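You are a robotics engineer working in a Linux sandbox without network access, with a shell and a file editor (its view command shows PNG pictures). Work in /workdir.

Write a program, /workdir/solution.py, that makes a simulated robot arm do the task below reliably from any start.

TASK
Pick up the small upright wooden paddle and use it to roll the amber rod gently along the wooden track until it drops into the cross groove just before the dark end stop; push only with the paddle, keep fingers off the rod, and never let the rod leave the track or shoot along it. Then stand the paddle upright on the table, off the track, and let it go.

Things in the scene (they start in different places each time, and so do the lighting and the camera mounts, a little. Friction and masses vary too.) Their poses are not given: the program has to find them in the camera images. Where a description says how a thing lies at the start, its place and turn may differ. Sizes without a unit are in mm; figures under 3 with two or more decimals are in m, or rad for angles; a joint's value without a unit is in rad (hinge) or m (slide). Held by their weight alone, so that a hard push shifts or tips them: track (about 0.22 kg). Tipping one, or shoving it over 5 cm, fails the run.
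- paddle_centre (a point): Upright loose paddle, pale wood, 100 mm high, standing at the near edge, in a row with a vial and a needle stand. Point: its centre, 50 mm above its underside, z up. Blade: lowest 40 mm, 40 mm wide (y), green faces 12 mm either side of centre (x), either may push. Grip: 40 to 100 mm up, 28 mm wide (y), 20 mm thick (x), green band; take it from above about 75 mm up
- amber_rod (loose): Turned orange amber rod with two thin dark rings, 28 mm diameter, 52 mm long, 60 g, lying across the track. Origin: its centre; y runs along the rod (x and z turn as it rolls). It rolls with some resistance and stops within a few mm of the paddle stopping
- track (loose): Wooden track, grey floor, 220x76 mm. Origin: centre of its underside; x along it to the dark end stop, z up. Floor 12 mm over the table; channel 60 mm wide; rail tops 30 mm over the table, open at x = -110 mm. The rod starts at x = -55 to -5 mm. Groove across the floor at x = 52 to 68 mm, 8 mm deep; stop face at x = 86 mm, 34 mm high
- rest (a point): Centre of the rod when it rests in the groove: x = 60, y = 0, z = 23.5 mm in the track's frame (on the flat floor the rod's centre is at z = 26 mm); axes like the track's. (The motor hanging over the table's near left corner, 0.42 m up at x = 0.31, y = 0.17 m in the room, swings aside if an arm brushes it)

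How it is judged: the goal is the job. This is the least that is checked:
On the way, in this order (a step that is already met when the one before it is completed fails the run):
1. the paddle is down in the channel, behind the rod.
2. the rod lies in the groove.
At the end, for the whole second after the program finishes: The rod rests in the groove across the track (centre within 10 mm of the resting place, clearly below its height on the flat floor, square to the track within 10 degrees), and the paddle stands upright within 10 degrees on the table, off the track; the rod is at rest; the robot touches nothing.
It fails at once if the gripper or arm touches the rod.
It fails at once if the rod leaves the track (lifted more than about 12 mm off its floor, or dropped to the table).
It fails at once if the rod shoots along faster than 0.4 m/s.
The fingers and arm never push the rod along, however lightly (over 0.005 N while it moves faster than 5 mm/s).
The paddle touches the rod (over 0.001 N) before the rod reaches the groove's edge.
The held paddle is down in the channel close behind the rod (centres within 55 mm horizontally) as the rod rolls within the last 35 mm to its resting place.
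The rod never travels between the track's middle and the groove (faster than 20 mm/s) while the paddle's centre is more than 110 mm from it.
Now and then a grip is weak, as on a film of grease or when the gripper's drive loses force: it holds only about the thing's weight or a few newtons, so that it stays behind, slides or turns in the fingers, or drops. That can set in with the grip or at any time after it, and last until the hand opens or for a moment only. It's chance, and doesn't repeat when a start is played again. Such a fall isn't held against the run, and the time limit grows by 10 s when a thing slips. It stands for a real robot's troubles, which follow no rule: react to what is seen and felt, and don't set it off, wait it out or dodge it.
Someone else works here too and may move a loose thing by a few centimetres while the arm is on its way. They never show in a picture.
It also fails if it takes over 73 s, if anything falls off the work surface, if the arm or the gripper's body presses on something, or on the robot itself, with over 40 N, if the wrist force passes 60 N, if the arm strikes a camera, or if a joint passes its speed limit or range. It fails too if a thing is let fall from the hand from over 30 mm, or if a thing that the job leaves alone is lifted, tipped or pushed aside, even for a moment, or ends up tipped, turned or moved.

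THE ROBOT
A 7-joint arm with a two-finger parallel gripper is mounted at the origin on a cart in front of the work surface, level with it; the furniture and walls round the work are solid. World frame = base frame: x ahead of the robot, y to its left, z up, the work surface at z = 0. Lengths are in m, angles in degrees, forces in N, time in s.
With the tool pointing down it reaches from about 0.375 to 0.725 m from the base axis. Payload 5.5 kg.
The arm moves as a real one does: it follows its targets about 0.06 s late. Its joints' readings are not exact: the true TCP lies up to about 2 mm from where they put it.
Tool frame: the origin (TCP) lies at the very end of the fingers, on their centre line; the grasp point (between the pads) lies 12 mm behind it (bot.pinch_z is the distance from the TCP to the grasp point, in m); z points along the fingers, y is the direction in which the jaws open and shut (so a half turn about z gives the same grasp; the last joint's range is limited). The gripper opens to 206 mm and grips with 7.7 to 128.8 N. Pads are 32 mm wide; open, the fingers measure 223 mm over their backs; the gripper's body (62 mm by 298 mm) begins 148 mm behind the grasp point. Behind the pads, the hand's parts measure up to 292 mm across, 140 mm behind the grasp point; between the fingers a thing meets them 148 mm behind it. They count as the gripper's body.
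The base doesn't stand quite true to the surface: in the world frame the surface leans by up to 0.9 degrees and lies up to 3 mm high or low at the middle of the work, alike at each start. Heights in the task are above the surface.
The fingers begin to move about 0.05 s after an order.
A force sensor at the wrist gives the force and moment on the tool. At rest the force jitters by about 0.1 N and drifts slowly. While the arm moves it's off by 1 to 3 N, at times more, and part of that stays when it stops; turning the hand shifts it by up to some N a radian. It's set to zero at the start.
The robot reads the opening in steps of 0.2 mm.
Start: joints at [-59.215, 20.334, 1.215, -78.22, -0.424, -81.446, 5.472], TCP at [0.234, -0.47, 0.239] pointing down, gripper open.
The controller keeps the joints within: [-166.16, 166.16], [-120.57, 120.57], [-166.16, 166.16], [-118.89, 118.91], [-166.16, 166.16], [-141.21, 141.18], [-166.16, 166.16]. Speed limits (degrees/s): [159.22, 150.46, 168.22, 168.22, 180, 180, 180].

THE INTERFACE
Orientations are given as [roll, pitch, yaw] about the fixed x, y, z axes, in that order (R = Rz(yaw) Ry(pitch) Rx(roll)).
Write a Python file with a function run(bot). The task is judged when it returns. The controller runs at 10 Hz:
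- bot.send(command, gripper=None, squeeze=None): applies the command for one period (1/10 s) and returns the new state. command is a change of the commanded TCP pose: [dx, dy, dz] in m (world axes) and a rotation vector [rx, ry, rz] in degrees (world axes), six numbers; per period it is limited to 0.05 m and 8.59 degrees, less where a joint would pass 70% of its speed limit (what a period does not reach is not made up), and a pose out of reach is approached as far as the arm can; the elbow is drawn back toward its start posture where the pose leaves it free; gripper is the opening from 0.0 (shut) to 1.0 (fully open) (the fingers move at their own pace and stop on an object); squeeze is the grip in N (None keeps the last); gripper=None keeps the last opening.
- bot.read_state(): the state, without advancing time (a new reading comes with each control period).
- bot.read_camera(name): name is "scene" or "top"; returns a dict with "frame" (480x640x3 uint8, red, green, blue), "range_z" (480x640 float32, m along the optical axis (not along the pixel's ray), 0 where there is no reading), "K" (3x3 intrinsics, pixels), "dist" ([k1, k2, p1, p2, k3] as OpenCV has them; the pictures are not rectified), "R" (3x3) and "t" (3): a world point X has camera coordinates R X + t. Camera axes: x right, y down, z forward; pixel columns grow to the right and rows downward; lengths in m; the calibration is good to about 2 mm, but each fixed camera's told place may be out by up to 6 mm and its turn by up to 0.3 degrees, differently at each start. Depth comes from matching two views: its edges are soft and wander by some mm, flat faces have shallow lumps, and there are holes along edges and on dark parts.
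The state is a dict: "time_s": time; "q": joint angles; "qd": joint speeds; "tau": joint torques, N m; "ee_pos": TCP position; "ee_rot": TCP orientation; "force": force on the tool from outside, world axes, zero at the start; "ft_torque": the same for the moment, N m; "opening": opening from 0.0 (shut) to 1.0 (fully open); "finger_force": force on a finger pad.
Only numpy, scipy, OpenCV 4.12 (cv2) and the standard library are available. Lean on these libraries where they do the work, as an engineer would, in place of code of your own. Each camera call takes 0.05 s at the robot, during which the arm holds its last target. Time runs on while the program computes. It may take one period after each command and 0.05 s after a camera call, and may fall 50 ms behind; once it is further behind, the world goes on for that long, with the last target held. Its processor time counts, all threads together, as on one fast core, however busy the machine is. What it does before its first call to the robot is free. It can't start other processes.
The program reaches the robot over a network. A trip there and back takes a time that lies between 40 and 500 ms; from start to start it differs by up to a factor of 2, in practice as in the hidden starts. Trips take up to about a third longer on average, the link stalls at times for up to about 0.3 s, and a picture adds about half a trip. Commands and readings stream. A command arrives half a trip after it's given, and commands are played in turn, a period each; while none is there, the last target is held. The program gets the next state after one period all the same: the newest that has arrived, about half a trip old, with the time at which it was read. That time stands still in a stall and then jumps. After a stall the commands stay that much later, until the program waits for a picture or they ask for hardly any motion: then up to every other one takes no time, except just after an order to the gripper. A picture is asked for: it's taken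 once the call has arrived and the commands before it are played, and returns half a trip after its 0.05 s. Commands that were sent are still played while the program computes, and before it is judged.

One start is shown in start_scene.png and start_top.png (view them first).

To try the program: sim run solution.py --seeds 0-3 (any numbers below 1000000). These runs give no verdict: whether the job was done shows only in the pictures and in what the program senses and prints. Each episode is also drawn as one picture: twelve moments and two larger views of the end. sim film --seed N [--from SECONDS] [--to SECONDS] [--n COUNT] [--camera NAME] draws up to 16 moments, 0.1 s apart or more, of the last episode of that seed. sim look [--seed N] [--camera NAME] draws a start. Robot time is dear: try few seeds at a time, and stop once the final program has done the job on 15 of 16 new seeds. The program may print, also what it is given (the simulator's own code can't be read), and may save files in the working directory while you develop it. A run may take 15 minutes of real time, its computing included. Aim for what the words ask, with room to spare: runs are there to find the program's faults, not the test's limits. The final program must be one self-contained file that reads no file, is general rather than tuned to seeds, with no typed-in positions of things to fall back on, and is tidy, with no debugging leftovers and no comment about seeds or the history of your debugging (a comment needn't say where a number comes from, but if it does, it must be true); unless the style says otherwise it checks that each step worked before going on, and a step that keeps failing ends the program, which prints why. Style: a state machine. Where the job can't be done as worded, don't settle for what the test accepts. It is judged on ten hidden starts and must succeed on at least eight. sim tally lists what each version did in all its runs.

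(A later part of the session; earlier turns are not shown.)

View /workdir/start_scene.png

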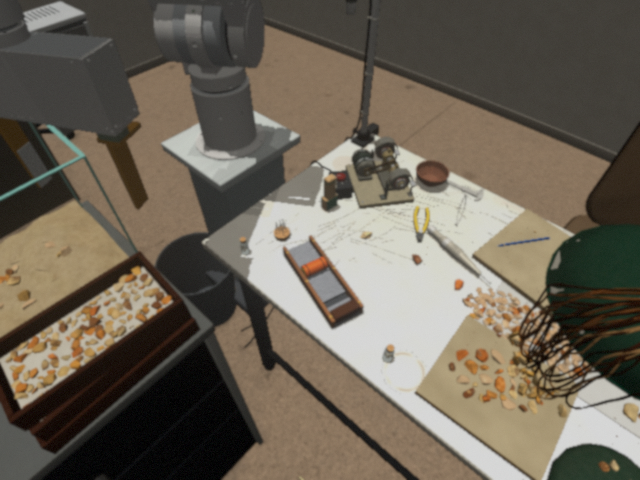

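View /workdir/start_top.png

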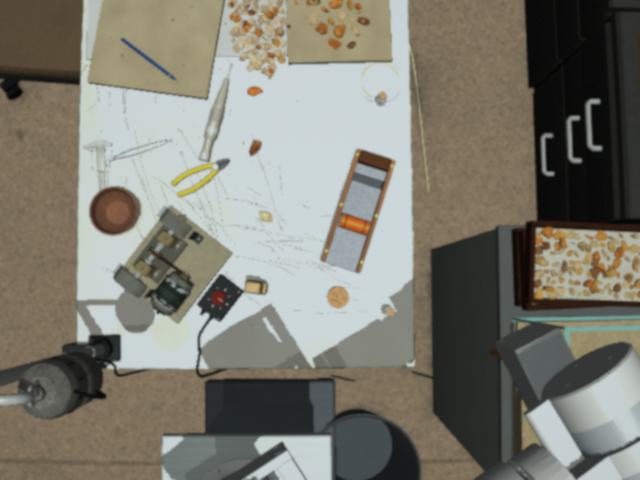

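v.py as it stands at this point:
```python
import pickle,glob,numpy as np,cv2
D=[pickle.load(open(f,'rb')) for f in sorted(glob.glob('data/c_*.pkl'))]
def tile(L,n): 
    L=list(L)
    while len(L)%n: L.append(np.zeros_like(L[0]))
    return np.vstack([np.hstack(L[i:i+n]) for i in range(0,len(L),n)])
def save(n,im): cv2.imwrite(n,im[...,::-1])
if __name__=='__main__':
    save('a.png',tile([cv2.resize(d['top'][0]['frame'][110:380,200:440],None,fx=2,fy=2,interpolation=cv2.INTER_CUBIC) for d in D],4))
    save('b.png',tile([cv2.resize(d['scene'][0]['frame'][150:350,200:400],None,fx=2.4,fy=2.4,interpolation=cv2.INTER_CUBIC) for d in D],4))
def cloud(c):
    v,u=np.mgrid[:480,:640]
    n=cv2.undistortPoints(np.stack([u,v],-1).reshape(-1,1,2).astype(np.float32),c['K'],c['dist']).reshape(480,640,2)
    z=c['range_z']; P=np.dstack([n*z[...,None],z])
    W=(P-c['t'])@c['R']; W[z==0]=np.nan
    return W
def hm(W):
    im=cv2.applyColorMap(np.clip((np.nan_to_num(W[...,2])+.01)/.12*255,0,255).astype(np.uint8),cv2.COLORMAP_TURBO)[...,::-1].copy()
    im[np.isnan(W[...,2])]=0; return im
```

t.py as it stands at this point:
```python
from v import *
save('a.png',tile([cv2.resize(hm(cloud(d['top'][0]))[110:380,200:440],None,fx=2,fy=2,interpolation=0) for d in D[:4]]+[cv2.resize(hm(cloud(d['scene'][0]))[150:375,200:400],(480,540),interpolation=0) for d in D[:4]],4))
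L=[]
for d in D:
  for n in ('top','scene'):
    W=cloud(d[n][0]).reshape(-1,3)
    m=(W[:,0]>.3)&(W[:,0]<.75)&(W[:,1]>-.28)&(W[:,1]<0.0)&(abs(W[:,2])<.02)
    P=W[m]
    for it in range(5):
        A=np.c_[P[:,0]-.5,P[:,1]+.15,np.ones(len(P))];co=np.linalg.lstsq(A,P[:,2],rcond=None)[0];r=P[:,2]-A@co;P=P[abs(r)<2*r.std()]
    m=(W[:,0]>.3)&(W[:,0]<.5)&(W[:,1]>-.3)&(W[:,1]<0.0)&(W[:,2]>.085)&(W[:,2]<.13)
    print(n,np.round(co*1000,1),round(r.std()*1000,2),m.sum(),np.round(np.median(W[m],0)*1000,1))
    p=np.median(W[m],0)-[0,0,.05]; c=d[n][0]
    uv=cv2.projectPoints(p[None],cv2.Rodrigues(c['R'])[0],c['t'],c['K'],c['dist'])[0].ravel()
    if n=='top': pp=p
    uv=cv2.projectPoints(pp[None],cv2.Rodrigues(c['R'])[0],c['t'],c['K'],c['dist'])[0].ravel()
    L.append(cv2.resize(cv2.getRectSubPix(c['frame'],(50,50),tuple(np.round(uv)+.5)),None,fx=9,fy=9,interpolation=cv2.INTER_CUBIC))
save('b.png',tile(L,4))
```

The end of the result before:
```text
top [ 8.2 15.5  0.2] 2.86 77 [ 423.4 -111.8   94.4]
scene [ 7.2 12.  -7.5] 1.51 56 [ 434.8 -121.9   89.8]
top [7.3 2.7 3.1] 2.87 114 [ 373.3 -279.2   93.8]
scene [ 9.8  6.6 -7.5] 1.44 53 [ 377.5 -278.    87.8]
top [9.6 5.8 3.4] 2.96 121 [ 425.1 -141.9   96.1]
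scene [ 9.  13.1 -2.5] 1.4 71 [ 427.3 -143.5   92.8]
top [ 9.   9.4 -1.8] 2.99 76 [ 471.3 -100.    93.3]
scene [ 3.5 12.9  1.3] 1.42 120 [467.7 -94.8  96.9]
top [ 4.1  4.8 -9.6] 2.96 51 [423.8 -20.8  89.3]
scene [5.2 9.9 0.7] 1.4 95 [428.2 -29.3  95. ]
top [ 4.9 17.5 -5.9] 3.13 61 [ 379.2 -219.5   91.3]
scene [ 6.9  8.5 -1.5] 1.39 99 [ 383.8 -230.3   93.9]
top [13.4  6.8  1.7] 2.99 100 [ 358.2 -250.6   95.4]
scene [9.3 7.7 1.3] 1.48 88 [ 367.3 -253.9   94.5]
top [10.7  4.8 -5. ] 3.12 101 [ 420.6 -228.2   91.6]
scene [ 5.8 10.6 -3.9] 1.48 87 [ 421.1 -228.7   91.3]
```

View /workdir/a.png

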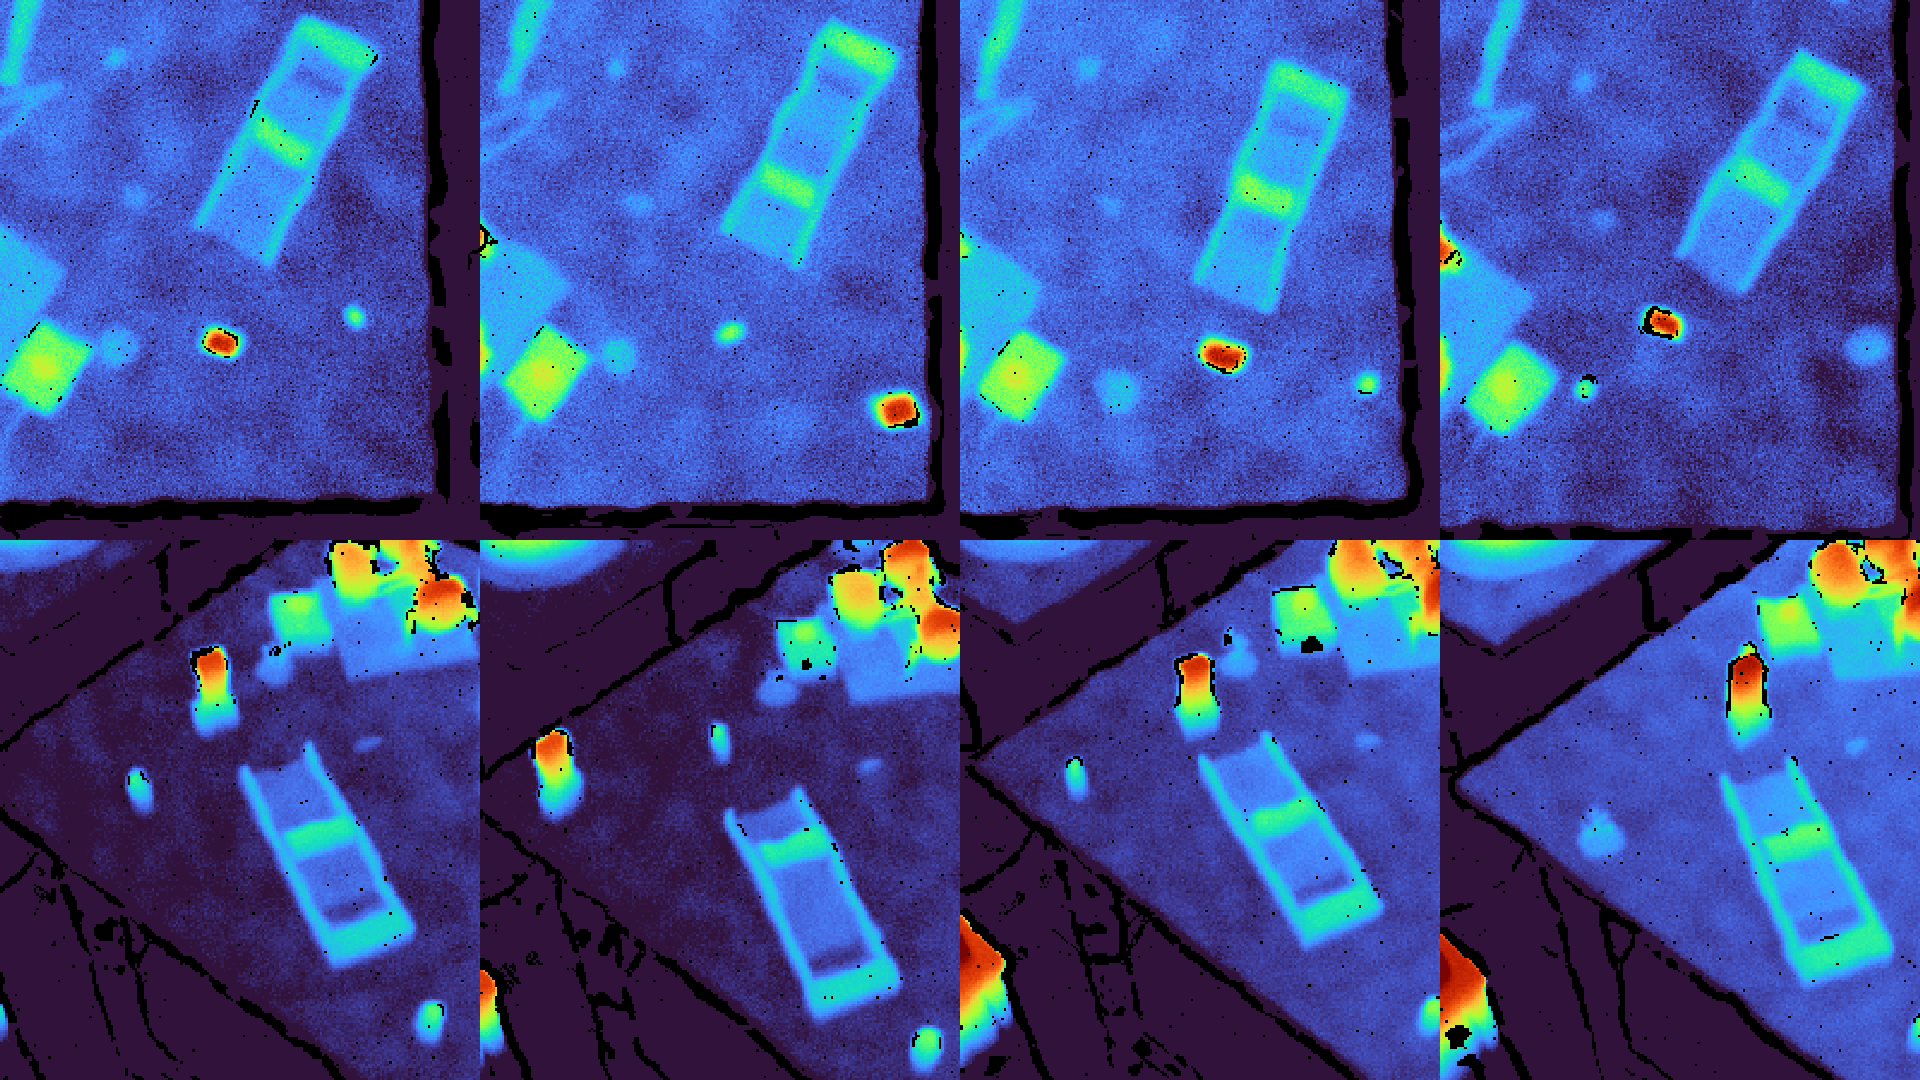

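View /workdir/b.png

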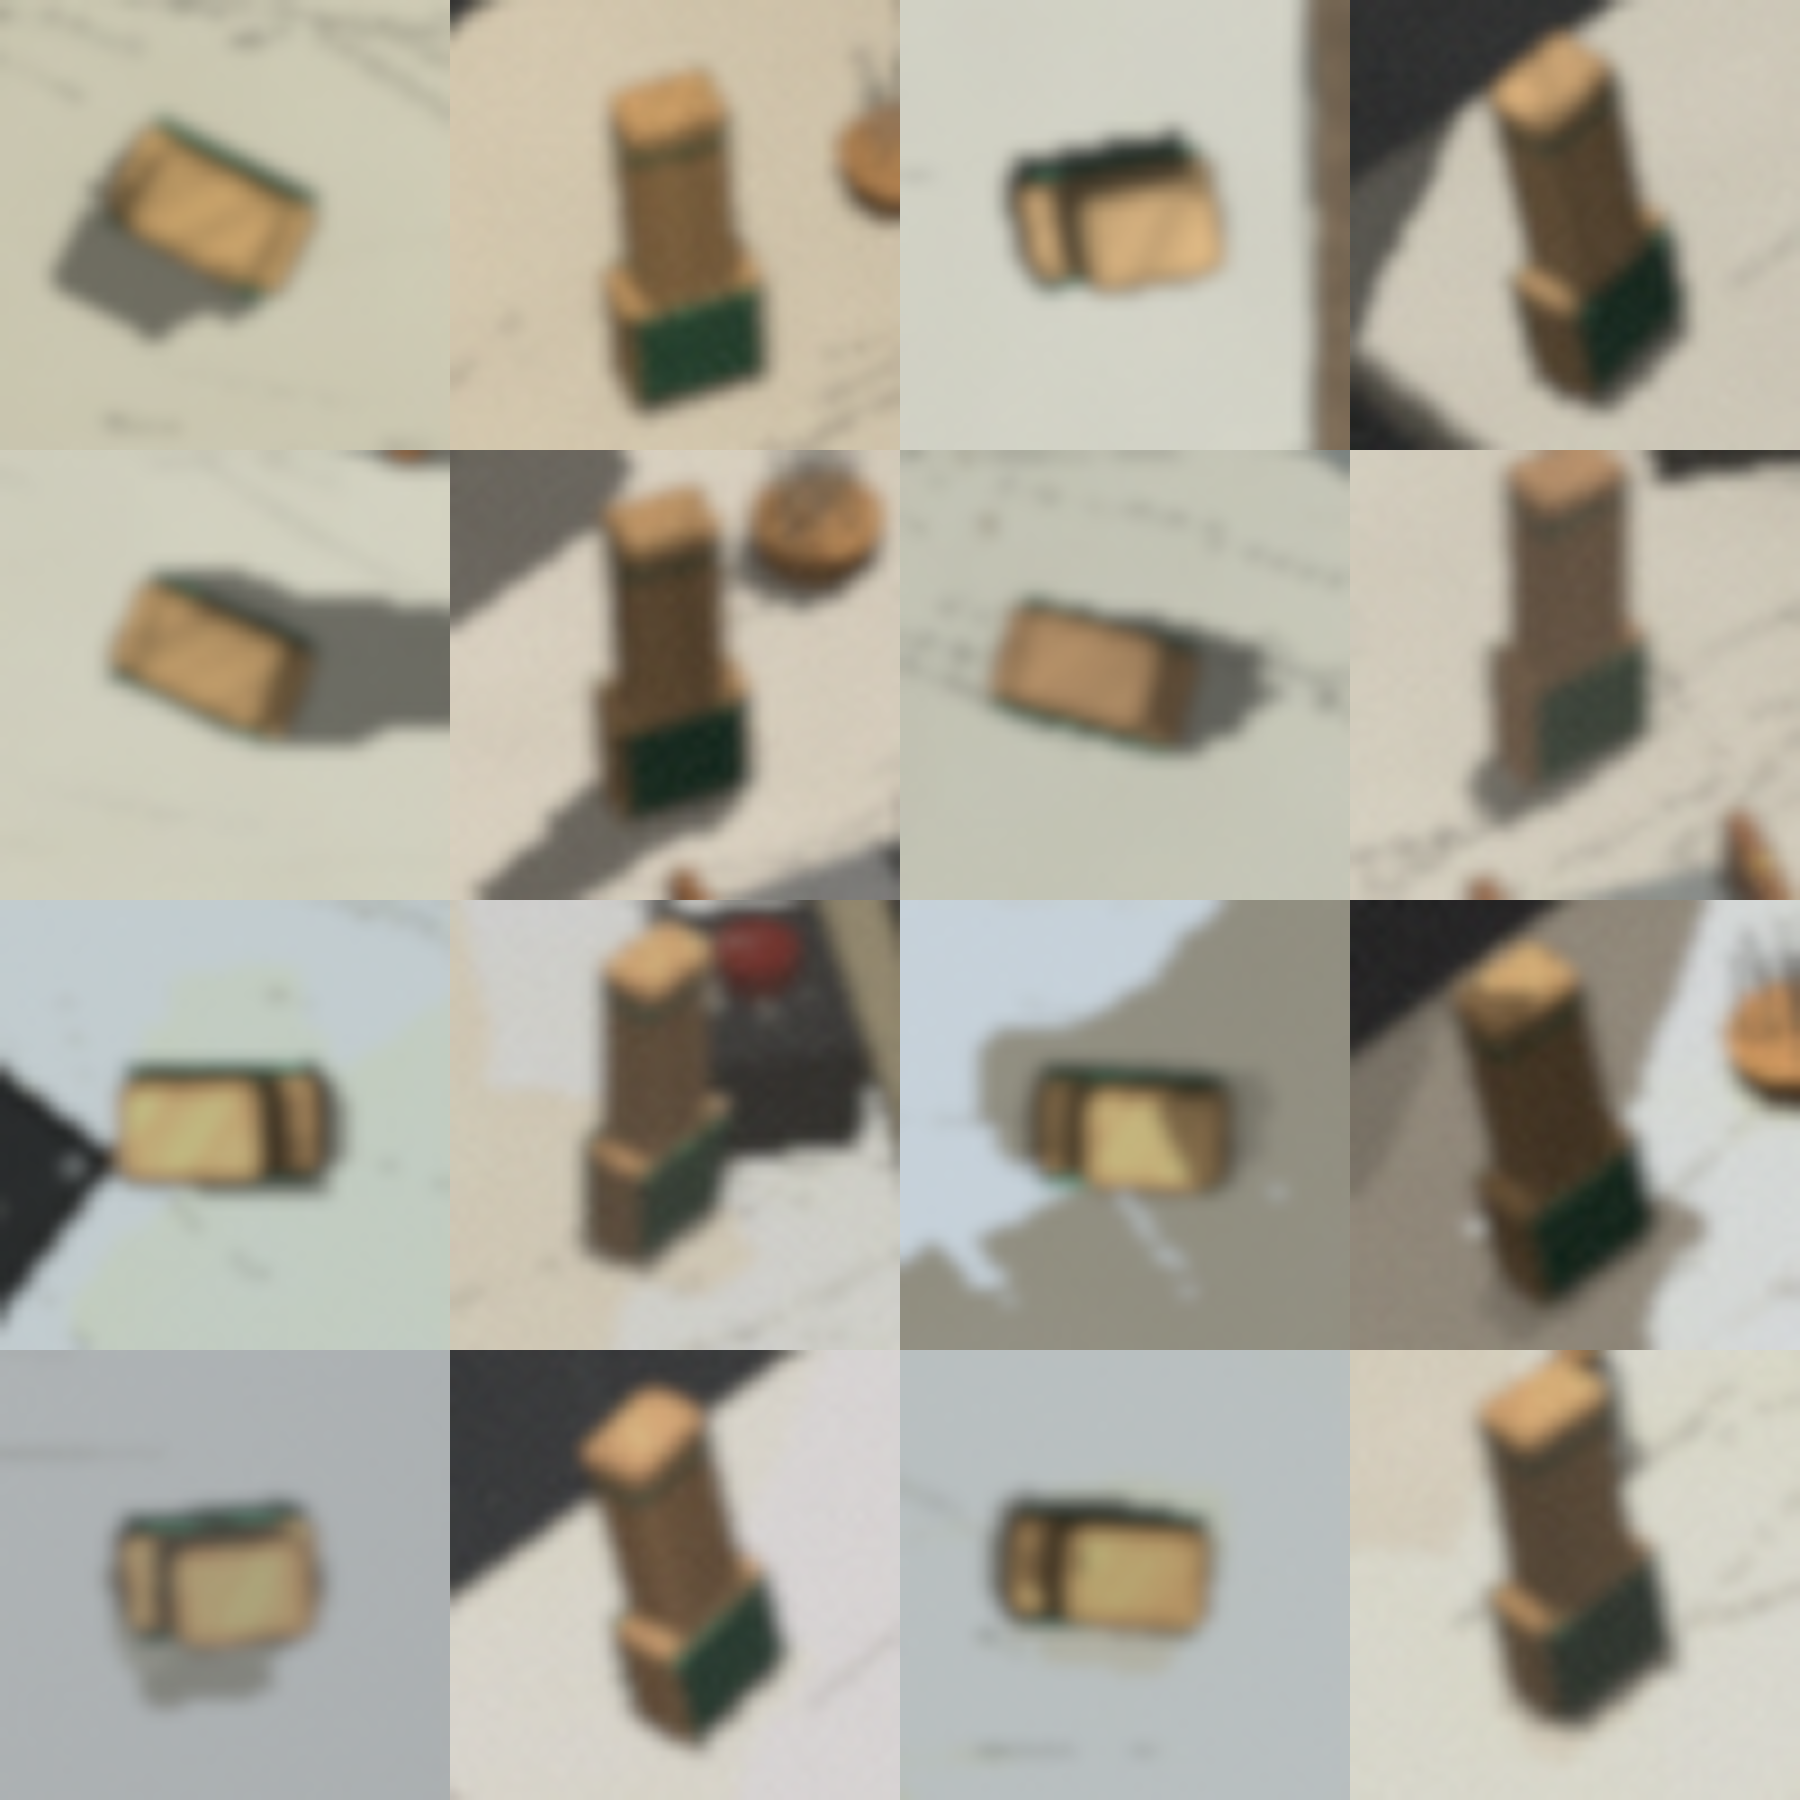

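```bash
cd /workdir; cat > p1.py <<'E'
from collections import namedtuple

import cv2
import numpy as np
from scipy import ndimage
from scipy.optimize import least_squares
from scipy.spatial.transform import Rotation

cv2.setNumThreads(1)
MM = 1e-3


class Failure(Exception):
    """A step that cannot be done; the text says why."""


# ---------------------------------------------------------------- geometry

def pose(x=0.0, y=0.0, z=0.0, yaw=0.0, roll=0.0, pitch=0.0):
    """4x4 pose from a position (m) and angles (rad)."""
    T = np.eye(4)
    T[:3, :3] = Rotation.from_euler("xyz", [roll, pitch, yaw]).as_matrix()
    T[:3, 3] = x, y, z
    return T


def apply(T, points):
    return np.asarray(points) @ T[:3, :3].T + T[:3, 3]


def yaw_of(T):
    return np.arctan2(T[1, 0], T[0, 0])


inv = np.linalg.inv

Solid = namedtuple("Solid", "frame low high round")


def box(frame, xs, ys, zs, round=False):
    """A box given in mm in `frame`; if round, the cylinder along y that fills it."""
    low, high = np.array([xs, ys, zs], float).T * MM
    return Solid(frame, low, high, round)


def corners(solid):
    grid = np.meshgrid(*zip(solid.low, solid.high))
    return apply(solid.frame, np.stack(grid, -1).reshape(-1, 3))


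def paddle_solids(T):
    """The paddle, with T at the centre of its underside. The two green faces come first."""
    return [box(T, (10, 12), (-20, 20), (0, 40)), box(T, (-12, -10), (-20, 20), (0, 40)),
            box(T, (-10, 10), (-20, 20), (0, 40)), box(T, (-10, 10), (-14, 14), (40, 100))]


def track_solids(T):
    return [box(T, (-110, 110), (30, 38), (0, 30)), box(T, (-110, 110), (-38, -30), (0, 30)),
            box(T, (86, 110), (-30, 30), (0, 34)), box(T, (-110, 52), (-30, 30), (0, 12)),
            box(T, (52, 68), (-30, 30), (0, 4)), box(T, (68, 86), (-30, 30), (0, 12))]


def rod_solids(track, x, y=0.0, skew=0.0):
    height = np.interp(abs(x - REST_X), [0.0, 8 * MM], [23.5 * MM, 26 * MM])
    return [box(track @ pose(x, y, height, skew), (-14, 14), (-26, 26), (-14, 14), round=True)]


REST_X = 60 * MM


def cast(solids, origin, rays, depth, label, first):
    """Ray-cast `solids` into the buffers depth and label; each has three labels from `first` on."""
    for i, s in enumerate(solids):
        R = s.frame[:3, :3].T
        o = (R @ (origin - s.frame[:3, 3])).astype(np.float32)
        d = R.astype(np.float32) @ rays
        a = (s.low - o).astype(np.float32)[:, None] / d
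        b = (s.high - o).astype(np.float32)[:, None] / d
        near, far = np.minimum(a, b), np.maximum(a, b)
        if s.round:
            dd, od = d[0] ** 2 + d[2] ** 2, o[0] * d[0] + o[2] * d[2]
            square = float(s.high[0]) ** 2 * dd - (o[0] * d[2] - o[2] * d[0]) ** 2
            root = np.sqrt(np.maximum(square, 0))
            near[0] = near[2] = (-od - root) / dd
            far[0] = far[2] = (-od + root) / dd
        enter = near.max(0)
        hit = np.flatnonzero((enter < far.min(0)) & (enter < depth))
        depth[hit] = enter[hit]
        label[hit] = first + 3 * i + near[:, hit].argmax(0)


# ---------------------------------------------------------------- cameras

CELL = 4 * MM
AREA_LOW, AREA_HIGH = np.array([0.24, -0.40]), np.array([0.80, 0.40])
SHAPE = tuple(np.round((AREA_HIGH - AREA_LOW) / CELL).astype(int))
CELLS = AREA_LOW + CELL * (np.moveaxis(np.indices(SHAPE), 0, -1) + 0.5)


def cell_of(xy):
    index = ((np.asarray(xy)[..., :2] - AREA_LOW) / CELL).astype(int)
    return tuple(np.moveaxis(np.clip(index, 0, np.array(SHAPE) - 1), -1, 0))


def in_area(points):
    return np.all((points[..., :2] > AREA_LOW) & (points[..., :2] < AREA_HIGH), -1)


class Camera:
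    """A fixed camera, placed in the table's frame (z = 0 on the surface) by its own depth."""

    def __init__(self, shot):
        self.K, self.dist = shot["K"], np.asarray(shot["dist"], float)
        h, w = shot["range_z"].shape
        pixels = np.mgrid[:h, :w][::-1].transpose(1, 2, 0).astype(np.float32)
        flat = cv2.undistortPoints(pixels.reshape(-1, 1, 2), self.K, self.dist)
        self.rays = np.dstack([flat.reshape(h, w, 2), np.ones((h, w), np.float32)])
        told = np.eye(4)
        told[:3, :3], told[:3, 3] = shot["R"], shot["t"]

        points = apply(inv(told), (self.rays * shot["range_z"][..., None])[::3, ::3])
        level = in_area(points) & (abs(points[..., 2]) < 25 * MM)
        if level.sum() < 500:
            raise Failure("a camera does not see the table")
        points, colours = points[level], shot["frame"][::3, ::3][level]
        bright = colours.min(1) > 0.8 * np.percentile(colours.min(1), 75)
        points, self.white = points[bright], np.median(colours[bright], 0).astype(np.float32)
        basis = np.c_[points[:, :2], np.ones(len(points))]
        self.plane = least_squares(lambda p: basis @ p - points[:, 2], np.zeros(3),
                                   lambda p: basis.copy(), loss="cauchy", f_scale=3 * MM).x
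        self.frame = inv(table_frame(self.plane)) @ inv(told)

    def project(self, points):
        local = apply(inv(self.frame), np.reshape(points, (-1, 3)))
        return cv2.projectPoints(local, np.zeros(3), np.zeros(3), self.K, self.dist)[0][:, 0]


def table_frame(plane):
    """Pose in the robot's frame of the table z = a x + b y + c."""
    return pose(z=plane[2], roll=np.arctan(plane[1]), pitch=-np.arctan(plane[0]))


Fit = namedtuple("Fit", "params score colours")


class View:
    """One picture: white-balanced colours, and a point in the table's frame for each pixel."""

    SUB = 2         # rays per pixel, each way
    BLUR = 1.0      # the lens's blur, pixels

    def __init__(self, camera, shot):
        self.camera = camera
        self.rgb = shot["frame"].astype(np.float32) / camera.white
        self.points = cv2.transform(camera.rays * shot["range_z"][..., None], camera.frame[:3])
        self.valid = (shot["range_z"] > 0) & in_area(self.points)

    def silhouette(self, solids, grow):
        mask = np.zeros(self.valid.shape, np.uint8)
        for s in solids:
            hull = cv2.convexHull(np.round(self.camera.project(corners(s))).astype(np.int32))
            cv2.fillConvexPoly(mask, hull, 1)
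        return cv2.dilate(mask, np.ones((2 * grow + 1,) * 2, np.uint8)) > 0

    def grid(self, values, use):
        """Mean of a per-pixel value in each cell of the table's grid; NaN where nothing is seen."""
        use = use & self.valid
        index = np.ravel_multi_index(cell_of(self.points[use]), SHAPE)
        count = np.bincount(index, minlength=np.prod(SHAPE))
        total = np.bincount(index, values[use], len(count))
        return np.where(count > 0, total / np.maximum(count, 1), np.nan).reshape(SHAPE)

    def fit(self, model, start, steps, fixed=(), hidden=None):
        """Adjust the parameters of model(params) -> solids until its drawing matches the picture.

        Each face takes the colour that suits it best, so the lighting does not matter, and
        brightness counts for little, so shadows hardly do. `fixed` solids are drawn too, and
        `hidden` pixels are left out. The score is the share of the colour that is explained.
        """
        start, steps = np.asarray(start, float), np.asarray(steps, float)
        moving = model(start)
        near = self.silhouette(moving, 3)
        x, y, w, h = cv2.boundingRect(near.astype(np.uint8))
        window = np.s_[max(y - 2, 0):y + h + 2, max(x - 2, 0):x + w + 2]
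        use = (near if hidden is None else near & ~hidden)[window]
        if use.sum() < 60:
            return Fit(start, 0.0, np.zeros((3 * len(moving), 3)))
        size = use.shape[::-1]
        rays = cv2.resize(self.camera.rays[window], None, fx=self.SUB, fy=self.SUB)
        fine = rays.shape[:2]
        rays = (self.camera.frame[:3, :3] @ rays.reshape(-1, 3).T).astype(np.float32)
        origin = self.camera.frame[:3, 3]
        count = 3 * (len(moving) + len(fixed)) + 1
        depth0 = np.full(rays.shape[1], np.inf, np.float32)
        label0 = np.full(rays.shape[1], count - 1)
        cast(fixed, origin, rays, depth0, label0, 3 * len(moving))
        seen = self.rgb[window][use] @ OPPONENT.T

        def labels(params):
            label = label0.copy()
            cast(model(params), origin, rays, depth0.copy(), label, 0)
            return label.reshape(fine)

        def paint(label, palette):
            image = cv2.resize(palette.astype(np.float32)[label], size, interpolation=cv2.INTER_AREA)
            return cv2.GaussianBlur(image, (5, 5), self.BLUR)[use]

        params = start.copy()
        weight = np.ones((len(seen), 1))
        for _ in range(8):
            cover = paint(labels(params), np.eye(count))
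            colours = np.linalg.solve(cover.T @ (weight * cover) + 0.05 * np.eye(count),
                                      cover.T @ (weight * seen))
            error = seen - cover @ colours
            weight = 1 / (1 + (error ** 2).sum(1, keepdims=True) / 0.05 ** 2)
            slopes = np.stack([paint(labels(params + d), colours) - paint(labels(params - d), colours)
                               for d in np.diag(steps)], -1) / 2
            slopes -= np.tensordot(cover, np.linalg.solve(
                cover.T @ (weight * cover) + 0.05 * np.eye(count),
                (cover * weight).T @ slopes.reshape(len(seen), -1)), 1).reshape(slopes.shape)
            root = np.sqrt(weight)
            move = np.linalg.lstsq((slopes * root[..., None]).reshape(-1, len(steps)),
                                   (error * root).ravel(), rcond=1e-2)[0]
            params += np.clip(move, -3, 3) * steps
            if abs(move).max() < 0.15:
                break
        score = 1 - (error ** 2).sum() / ((seen - seen.mean(0)) ** 2).sum()
        self.dbg = (window, use, cover @ colours @ inv(OPPONENT).T, _)
        return Fit(params, score, colours @ inv(OPPONENT).T)


OPPONENT = np.array([[1, -1, 0], [0, 1, -1], [0.06, 0.06, 0.06]], np.float32)


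def track_heights(x, y):
    """Height over the table of the track's top at (x, y) in its own frame."""
    height = np.zeros(np.shape(x), np.float32)
    for s in track_solids(np.eye(4)):
        height[(x >= s.low[0]) & (x < s.high[0]) & (y >= s.low[1]) & (y < s.high[1])] = s.high[2]
    return height


def search_track(view, hidden, yaws):
    """Rough pose (x, y, yaw) of the track, by matching its relief to the height map."""
    z = view.points[..., 2]
    heights = view.grid(z, ~hidden & (z > -15 * MM) & (z < 60 * MM))
    known = np.isfinite(heights).astype(np.float32)
    heights = np.nan_to_num(heights).astype(np.float32)
    half = 33
    offsets = np.moveaxis(np.mgrid[-half:half + 1, -half:half + 1], 0, -1) * CELL
    best = (-np.inf, None)
    for yaw in yaws:
        x, y = np.moveaxis(offsets @ pose(yaw=yaw)[:2, :2], -1, 0)
        region = ((abs(x) < 122 * MM) & (abs(y) < 52 * MM)).astype(np.float32)
        relief = cv2.GaussianBlur(track_heights(x, y), (5, 5), 0.8)
        pull = lambda image, kernel: cv2.filter2D(image, -1, kernel, borderType=cv2.BORDER_CONSTANT)
        match = (2 * pull(heights, relief) - pull(known, relief ** 2)
                 - pull(heights ** 2, region)) / pull(known, region).clip(1) 
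        match[pull(known, region) < 0.5 * region.sum()] = -np.inf
        at = np.unravel_index(match.argmax(), SHAPE)
        if match[at] > best[0]:
            best = match[at], (*CELLS[at], yaw)
    return best[1]


def search_rod(view, track, hidden):
    """The rod's rough place along the track: where the middle of the channel is most orange."""
    xs = np.arange(-100, 76, 2) * MM
    line = np.stack(np.meshgrid(xs, np.linspace(-10, 10, 5) * MM, [26 * MM], indexing="ij"), -1)
    u, v = np.round(view.camera.project(apply(track, line))).astype(int).T
    r, g, b = view.rgb[v.clip(0, 479), u.clip(0, 639)].T
    orange = ((r - g) * ~hidden[v.clip(0, 479), u.clip(0, 639)]).reshape(len(xs), -1).mean(1)
    orange = ndimage.uniform_filter1d(orange, 13, mode="constant")
    return xs[orange.argmax()]


def find_track(view, hidden, yaws):
    guess = search_track(view, hidden, yaws)
    rod_x = search_rod(view, pose(guess[0], guess[1], 0, guess[2]), hidden)

    def model(p):
        track = pose(p[0], p[1], 0, p[2])
        return rod_solids(track, *p[3:]) + track_solids(track)
    return guess, rod_x, view.fit(model, [*guess, rod_x, 0, 0], [MM, MM, 0.012, MM, MM, 0.04], hidden=hidden)


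def search_paddle(view):
    z = view.points[..., 2]
    tall = np.isfinite(view.grid(z, (z > 60 * MM) & (z < 130 * MM)))
    blobs, n = ndimage.label(ndimage.binary_dilation(tall, iterations=2))
    out = []
    top = view.valid & (z > 82 * MM) & (z < 112 * MM)
    pts = view.points[top]; rgb = view.rgb[top]
    which = blobs[cell_of(pts)]
    for i, sl in enumerate(ndimage.find_objects(blobs), 1):
        m = which == i
        ext = max(s.stop - s.start for s in sl) * CELL
        if m.sum() > 20 and ext < 0.09:
            out.append((np.median(pts[m], 0), np.median(rgb[m], 0), ext, m.sum()))
    return out
E
cat > t.py <<'E'
from v import *
from p1 import *
import time
np.set_printoptions(precision=2,suppress=True,linewidth=200)
L=[];M=[]
def show(v,sz,s):
    w,use,pred,it=v.dbg
    a=v.rgb[w].copy();b=a*0+.3;b[use]=pred
    im=np.clip(np.hstack([a,b])*200,0,255).astype(np.uint8)
    im=cv2.resize(im,None,fx=s,fy=s,interpolation=cv2.INTER_CUBIC)
    o=np.zeros((sz[1],sz[0],3),np.uint8);im=im[:sz[1],:sz[0]];o[:im.shape[0],:im.shape[1]]=im;return o
for d in D:
  for n in ('top','scene'):
    t=time.time();c=Camera(d[n][0]);t1=time.time();v=View(c,d[n][0]);t2=time.time()
    hid=ndimage.binary_dilation(v.valid&(v.points[...,2]>.055),iterations=2)
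    g,rx,f=find_track(v,hid,np.radians(np.arange(-90,90,5)));t3=time.time()
    k=np.array([1e3,1e3,57.3,1e3,1e3,57.3])
    print(n,c.plane*1e3,np.r_[g,rx]*k[:4],f.params*k,round(f.score,3),v.dbg[3],np.diff([t,t1,t2,t3]))
    L.append(show(v,(480,320),2))
    for p,col,e,m in search_paddle(v):
        if col[0]<col[2]*1.3: print('    rej',p,col);continue
        t=time.time()
        f=v.fit(lambda p:paddle_solids(pose(p[0],p[1],0,p[2])),[p[0],p[1],0],[MM,MM,.07])
        print('    ',p*1e3,col,e,m,f.params*k[:3],round(f.score,3),v.dbg[3],f.colours[0],round(time.time()-t,3))
        M.append(show(v,(480,320),6))
save('a.png',tile(L,4));save('b.png',tile(M,4))
E
OMP_NUM_THREADS=1 python3 t.py
```

View /workdir/a.png

View /workdir/b.png

```text
top [ 7.76 14.04 -1.85] [ 610. -174.  -30.  -10.] [ 605.57 -171.1   -28.36   -4.89   -0.06   -0.91] 0.953 5 [0.21 0.02 2.63]
    rej [0.31 0.26 0.1 ] [0.38 0.4  0.41]
     [ 424.31 -110.27   93.29] [0.95 0.79 0.58] 0.044 87 [ 425.68 -109.59  -28.84] 0.917 5 [1.23 1.15 1.14] 0.022
scene [ 7.96 14.37 -9.24] [ 614. -178.  -30.   -8.] [ 614.61 -180.77  -28.37   -9.16    1.87    0.69] 0.962 4 [0.34 0.28 2.02]
    rej [0.32 0.26 0.1 ] [0.48 0.49 0.5 ]
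     [ 437.   -120.53   94.22] [0.72 0.6  0.45] 0.068 100 [ 429.96 -117.83  -22.51] 0.89 7 [0.24 0.36 0.3 ] 0.07
top [6.32 5.17 0.58] [ 618. -210.  -25.  -46.] [ 615.82 -208.81  -27.6   -43.29    1.79    0.42] 0.944 5 [0.06 0.02 2.37]
    rej [0.32 0.25 0.1 ] [0.32 0.33 0.34]
     [ 373.77 -278.78   91.41] [0.99 0.82 0.63] 0.048 121 [ 373.5  -278.98    8.9 ] 0.956 3 [0.12 0.12 0.11] 0.038
scene [  9.53   7.94 -11.1 ] [ 618. -202.  -30.  -46.] [ 618.78 -206.1   -27.65  -46.51    3.08    1.64] 0.951 5 [0.06 0.08 1.72]
    rej [0.31 0.26 0.1 ] [0.36 0.37 0.37]
     [ 380.09 -277.82   93.39] [0.57 0.48 0.39] 0.064 122 [ 372.62 -275.58   12.61] 0.883 5 [0.18 0.25 0.22] 0.054
top [ 7.78 11.71  0.74] [ 582. -190.  -20.  -12.] [ 579.34 -189.23  -22.46   -9.12    1.41    0.29] 0.933 4 [0.06 0.02 2.12]
    rej [0.32 0.26 0.1 ] [0.28 0.28 0.28]
     [ 425.91 -140.82   93.64] [0.85 0.7  0.52] 0.06 123 [ 428.07 -138.92  -26.36] 0.9 5 [0. 0. 0.] 0.034
scene [ 9.41 15.36 -4.83] [ 574. -186.  -25.  -10.] [ 577.44 -190.22  -22.43  -12.93    2.21    2.19] 0.926 6 [0.06 0.02 2.32]
    rej [0.31 0.26 0.1 ] [0.38 0.38 0.39]
     [ 428.24 -142.28   93.71] [0.59 0.49 0.37] 0.064 100 [ 423.32 -141.55  -24.63] 0.793 7 [0.19 0.25 0.22] 0.077
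top [ 6.81 10.1  -3.89] [ 614. -194.  -30.  -16.] [ 610.55 -192.2   -31.42  -12.22    1.46    0.96] 0.952 4 [0.06 0.04 1.87]
    rej [0.33 0.26 0.1 ] [0.37 0.38 0.39]
     [472.1  -98.22  93.66] [0.85 0.68 0.53] 0.044 93 [470.29 -93.67 -14.39] 0.935 5 [0. 0. 0.] 0.026
scene [ 4.34 15.35  1.55] [ 606. -190.  -30.  -18.] [ 606.27 -192.4   -31.46  -16.99    2.33    1.6 ] 0.943 5 [0.04 0.01 2.03]
    rej [0.31 0.26 0.1 ] [0.42 0.42 0.43]
     [468.26 -94.5   94.51] [0.66 0.56 0.47] 0.088 125 [463.66 -92.31  -3.66] 0.838 4 [0.33 0.37 0.34] 0.045
top [  5.98  10.8  -11.03] [ 590. -170.  -25.  -50.] [ 582.81 -167.11  -24.77  -42.37    0.4    -0.31] 0.94 7 [0.06 0.02 2.7 ]
    rej [0.31 0.26 0.1 ] [0.39 0.37 0.35]
     [424.19 -19.54  93.46] [0.99 0.84 0.59] 0.052000000000000005 105 [423.02 -19.85  -1.84] 0.894 3 [1.31 1.2  0.96] 0.028
scene [ 5.5  10.54 -0.49] [ 586. -170.  -25.  -46.] [ 585.75 -172.31  -24.41  -45.73    1.33    1.5 ] 0.942 5 [0.05 0.02 2.03]
    rej [0.31 0.26 0.1 ] [0.4  0.39 0.37]
     [428.7  -28.03  93.02] [0.64 0.51 0.41] 0.088 103 [425.42 -24.9    0.63] 0.573 7 [0.37 0.39 0.35] 0.064
top [ 4.83 12.08 -6.65] [ 538. -174.  -25.  -52.] [ 538.01 -170.82  -25.97  -50.95   -1.01    1.07] 0.91 4 [0.05 0.02 2.1 ]
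     [ 380.26 -218.3    95.02] [0.91 0.74 0.49] 0.048 96 [ 377.23 -220.14   -4.77] 0.8 6 [0.42 0.39 0.28] 0.047
scene [ 5.73  9.44 -2.86] [ 542. -174.  -25.  -56.] [ 542.35 -176.22  -25.68  -54.99    1.07    3.15] 0.934 7 [0.06 0.03 2.13]
    rej [0.32 0.25 0.1 ] [0.34 0.32 0.3 ]
     [ 385.71 -229.56   94.58] [0.52 0.4  0.28] 0.064 124 [ 380.35 -226.27   -2.3 ] 0.75 6 [0.17 0.23 0.18] 0.069
top [10.26  7.75 -2.58] [ 594. -218.  -15.  -52.] [ 589.15 -217.68  -13.99  -46.98   -0.28   -0.54] 0.937 4 [0.16 0.06 2.23]
    rej [0.32 0.25 0.1 ] [0.36 0.36 0.35]
     [ 359.29 -249.95   95.35] [0.98 0.86 0.64] 0.048 115 [ 358.21 -250.06    7.75] 0.93 2 [0.76 0.75 0.77] 0.026
scene [ 9.27 10.81 -1.71] [ 590. -214.  -15.  -46.] [ 593.63 -218.21  -14.07  -49.58    0.86    0.74] 0.958 6 [0.06 0.02 2.17]
    rej [0.32 0.26 0.1 ] [0.44 0.43 0.42]
     [ 368.46 -253.36   93.43] [0.64 0.54 0.4 ] 0.06 109 [ 361.5  -250.97   10.76] 0.795 6 [0.29 0.36 0.31] 0.062
top [12.57 11.05 -9.73] [ 598. -198.  -25.  -46.] [ 593.18 -193.03  -26.88  -39.39    1.51    0.63] 0.934 7 [0.06 0.03 2.57]
    rej [0.32 0.26 0.1 ] [0.35 0.34 0.32]
     [ 421.68 -227.13   95.7 ] [0.97 0.79 0.56] 0.052000000000000005 148 [ 420.76 -226.29   -3.85] 0.944 3 [0.16 0.19 0.07] 0.032
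scene [ 5.65 12.46 -4.84] [ 590. -190.  -25.  -44.] [ 589.78 -192.62  -27.21  -41.95    1.93    2.82] 0.934 7 [0.06 0.02 2.41]
    rej [0.31 0.26 0.1 ] [0.35 0.33 0.33]
     [ 422.52 -227.37   93.01] [0.55 0.45 0.36] 0.076 137 [ 416.82 -224.55   -5.38] 0.882 4 [0.3  0.32 0.31] 0.053
```

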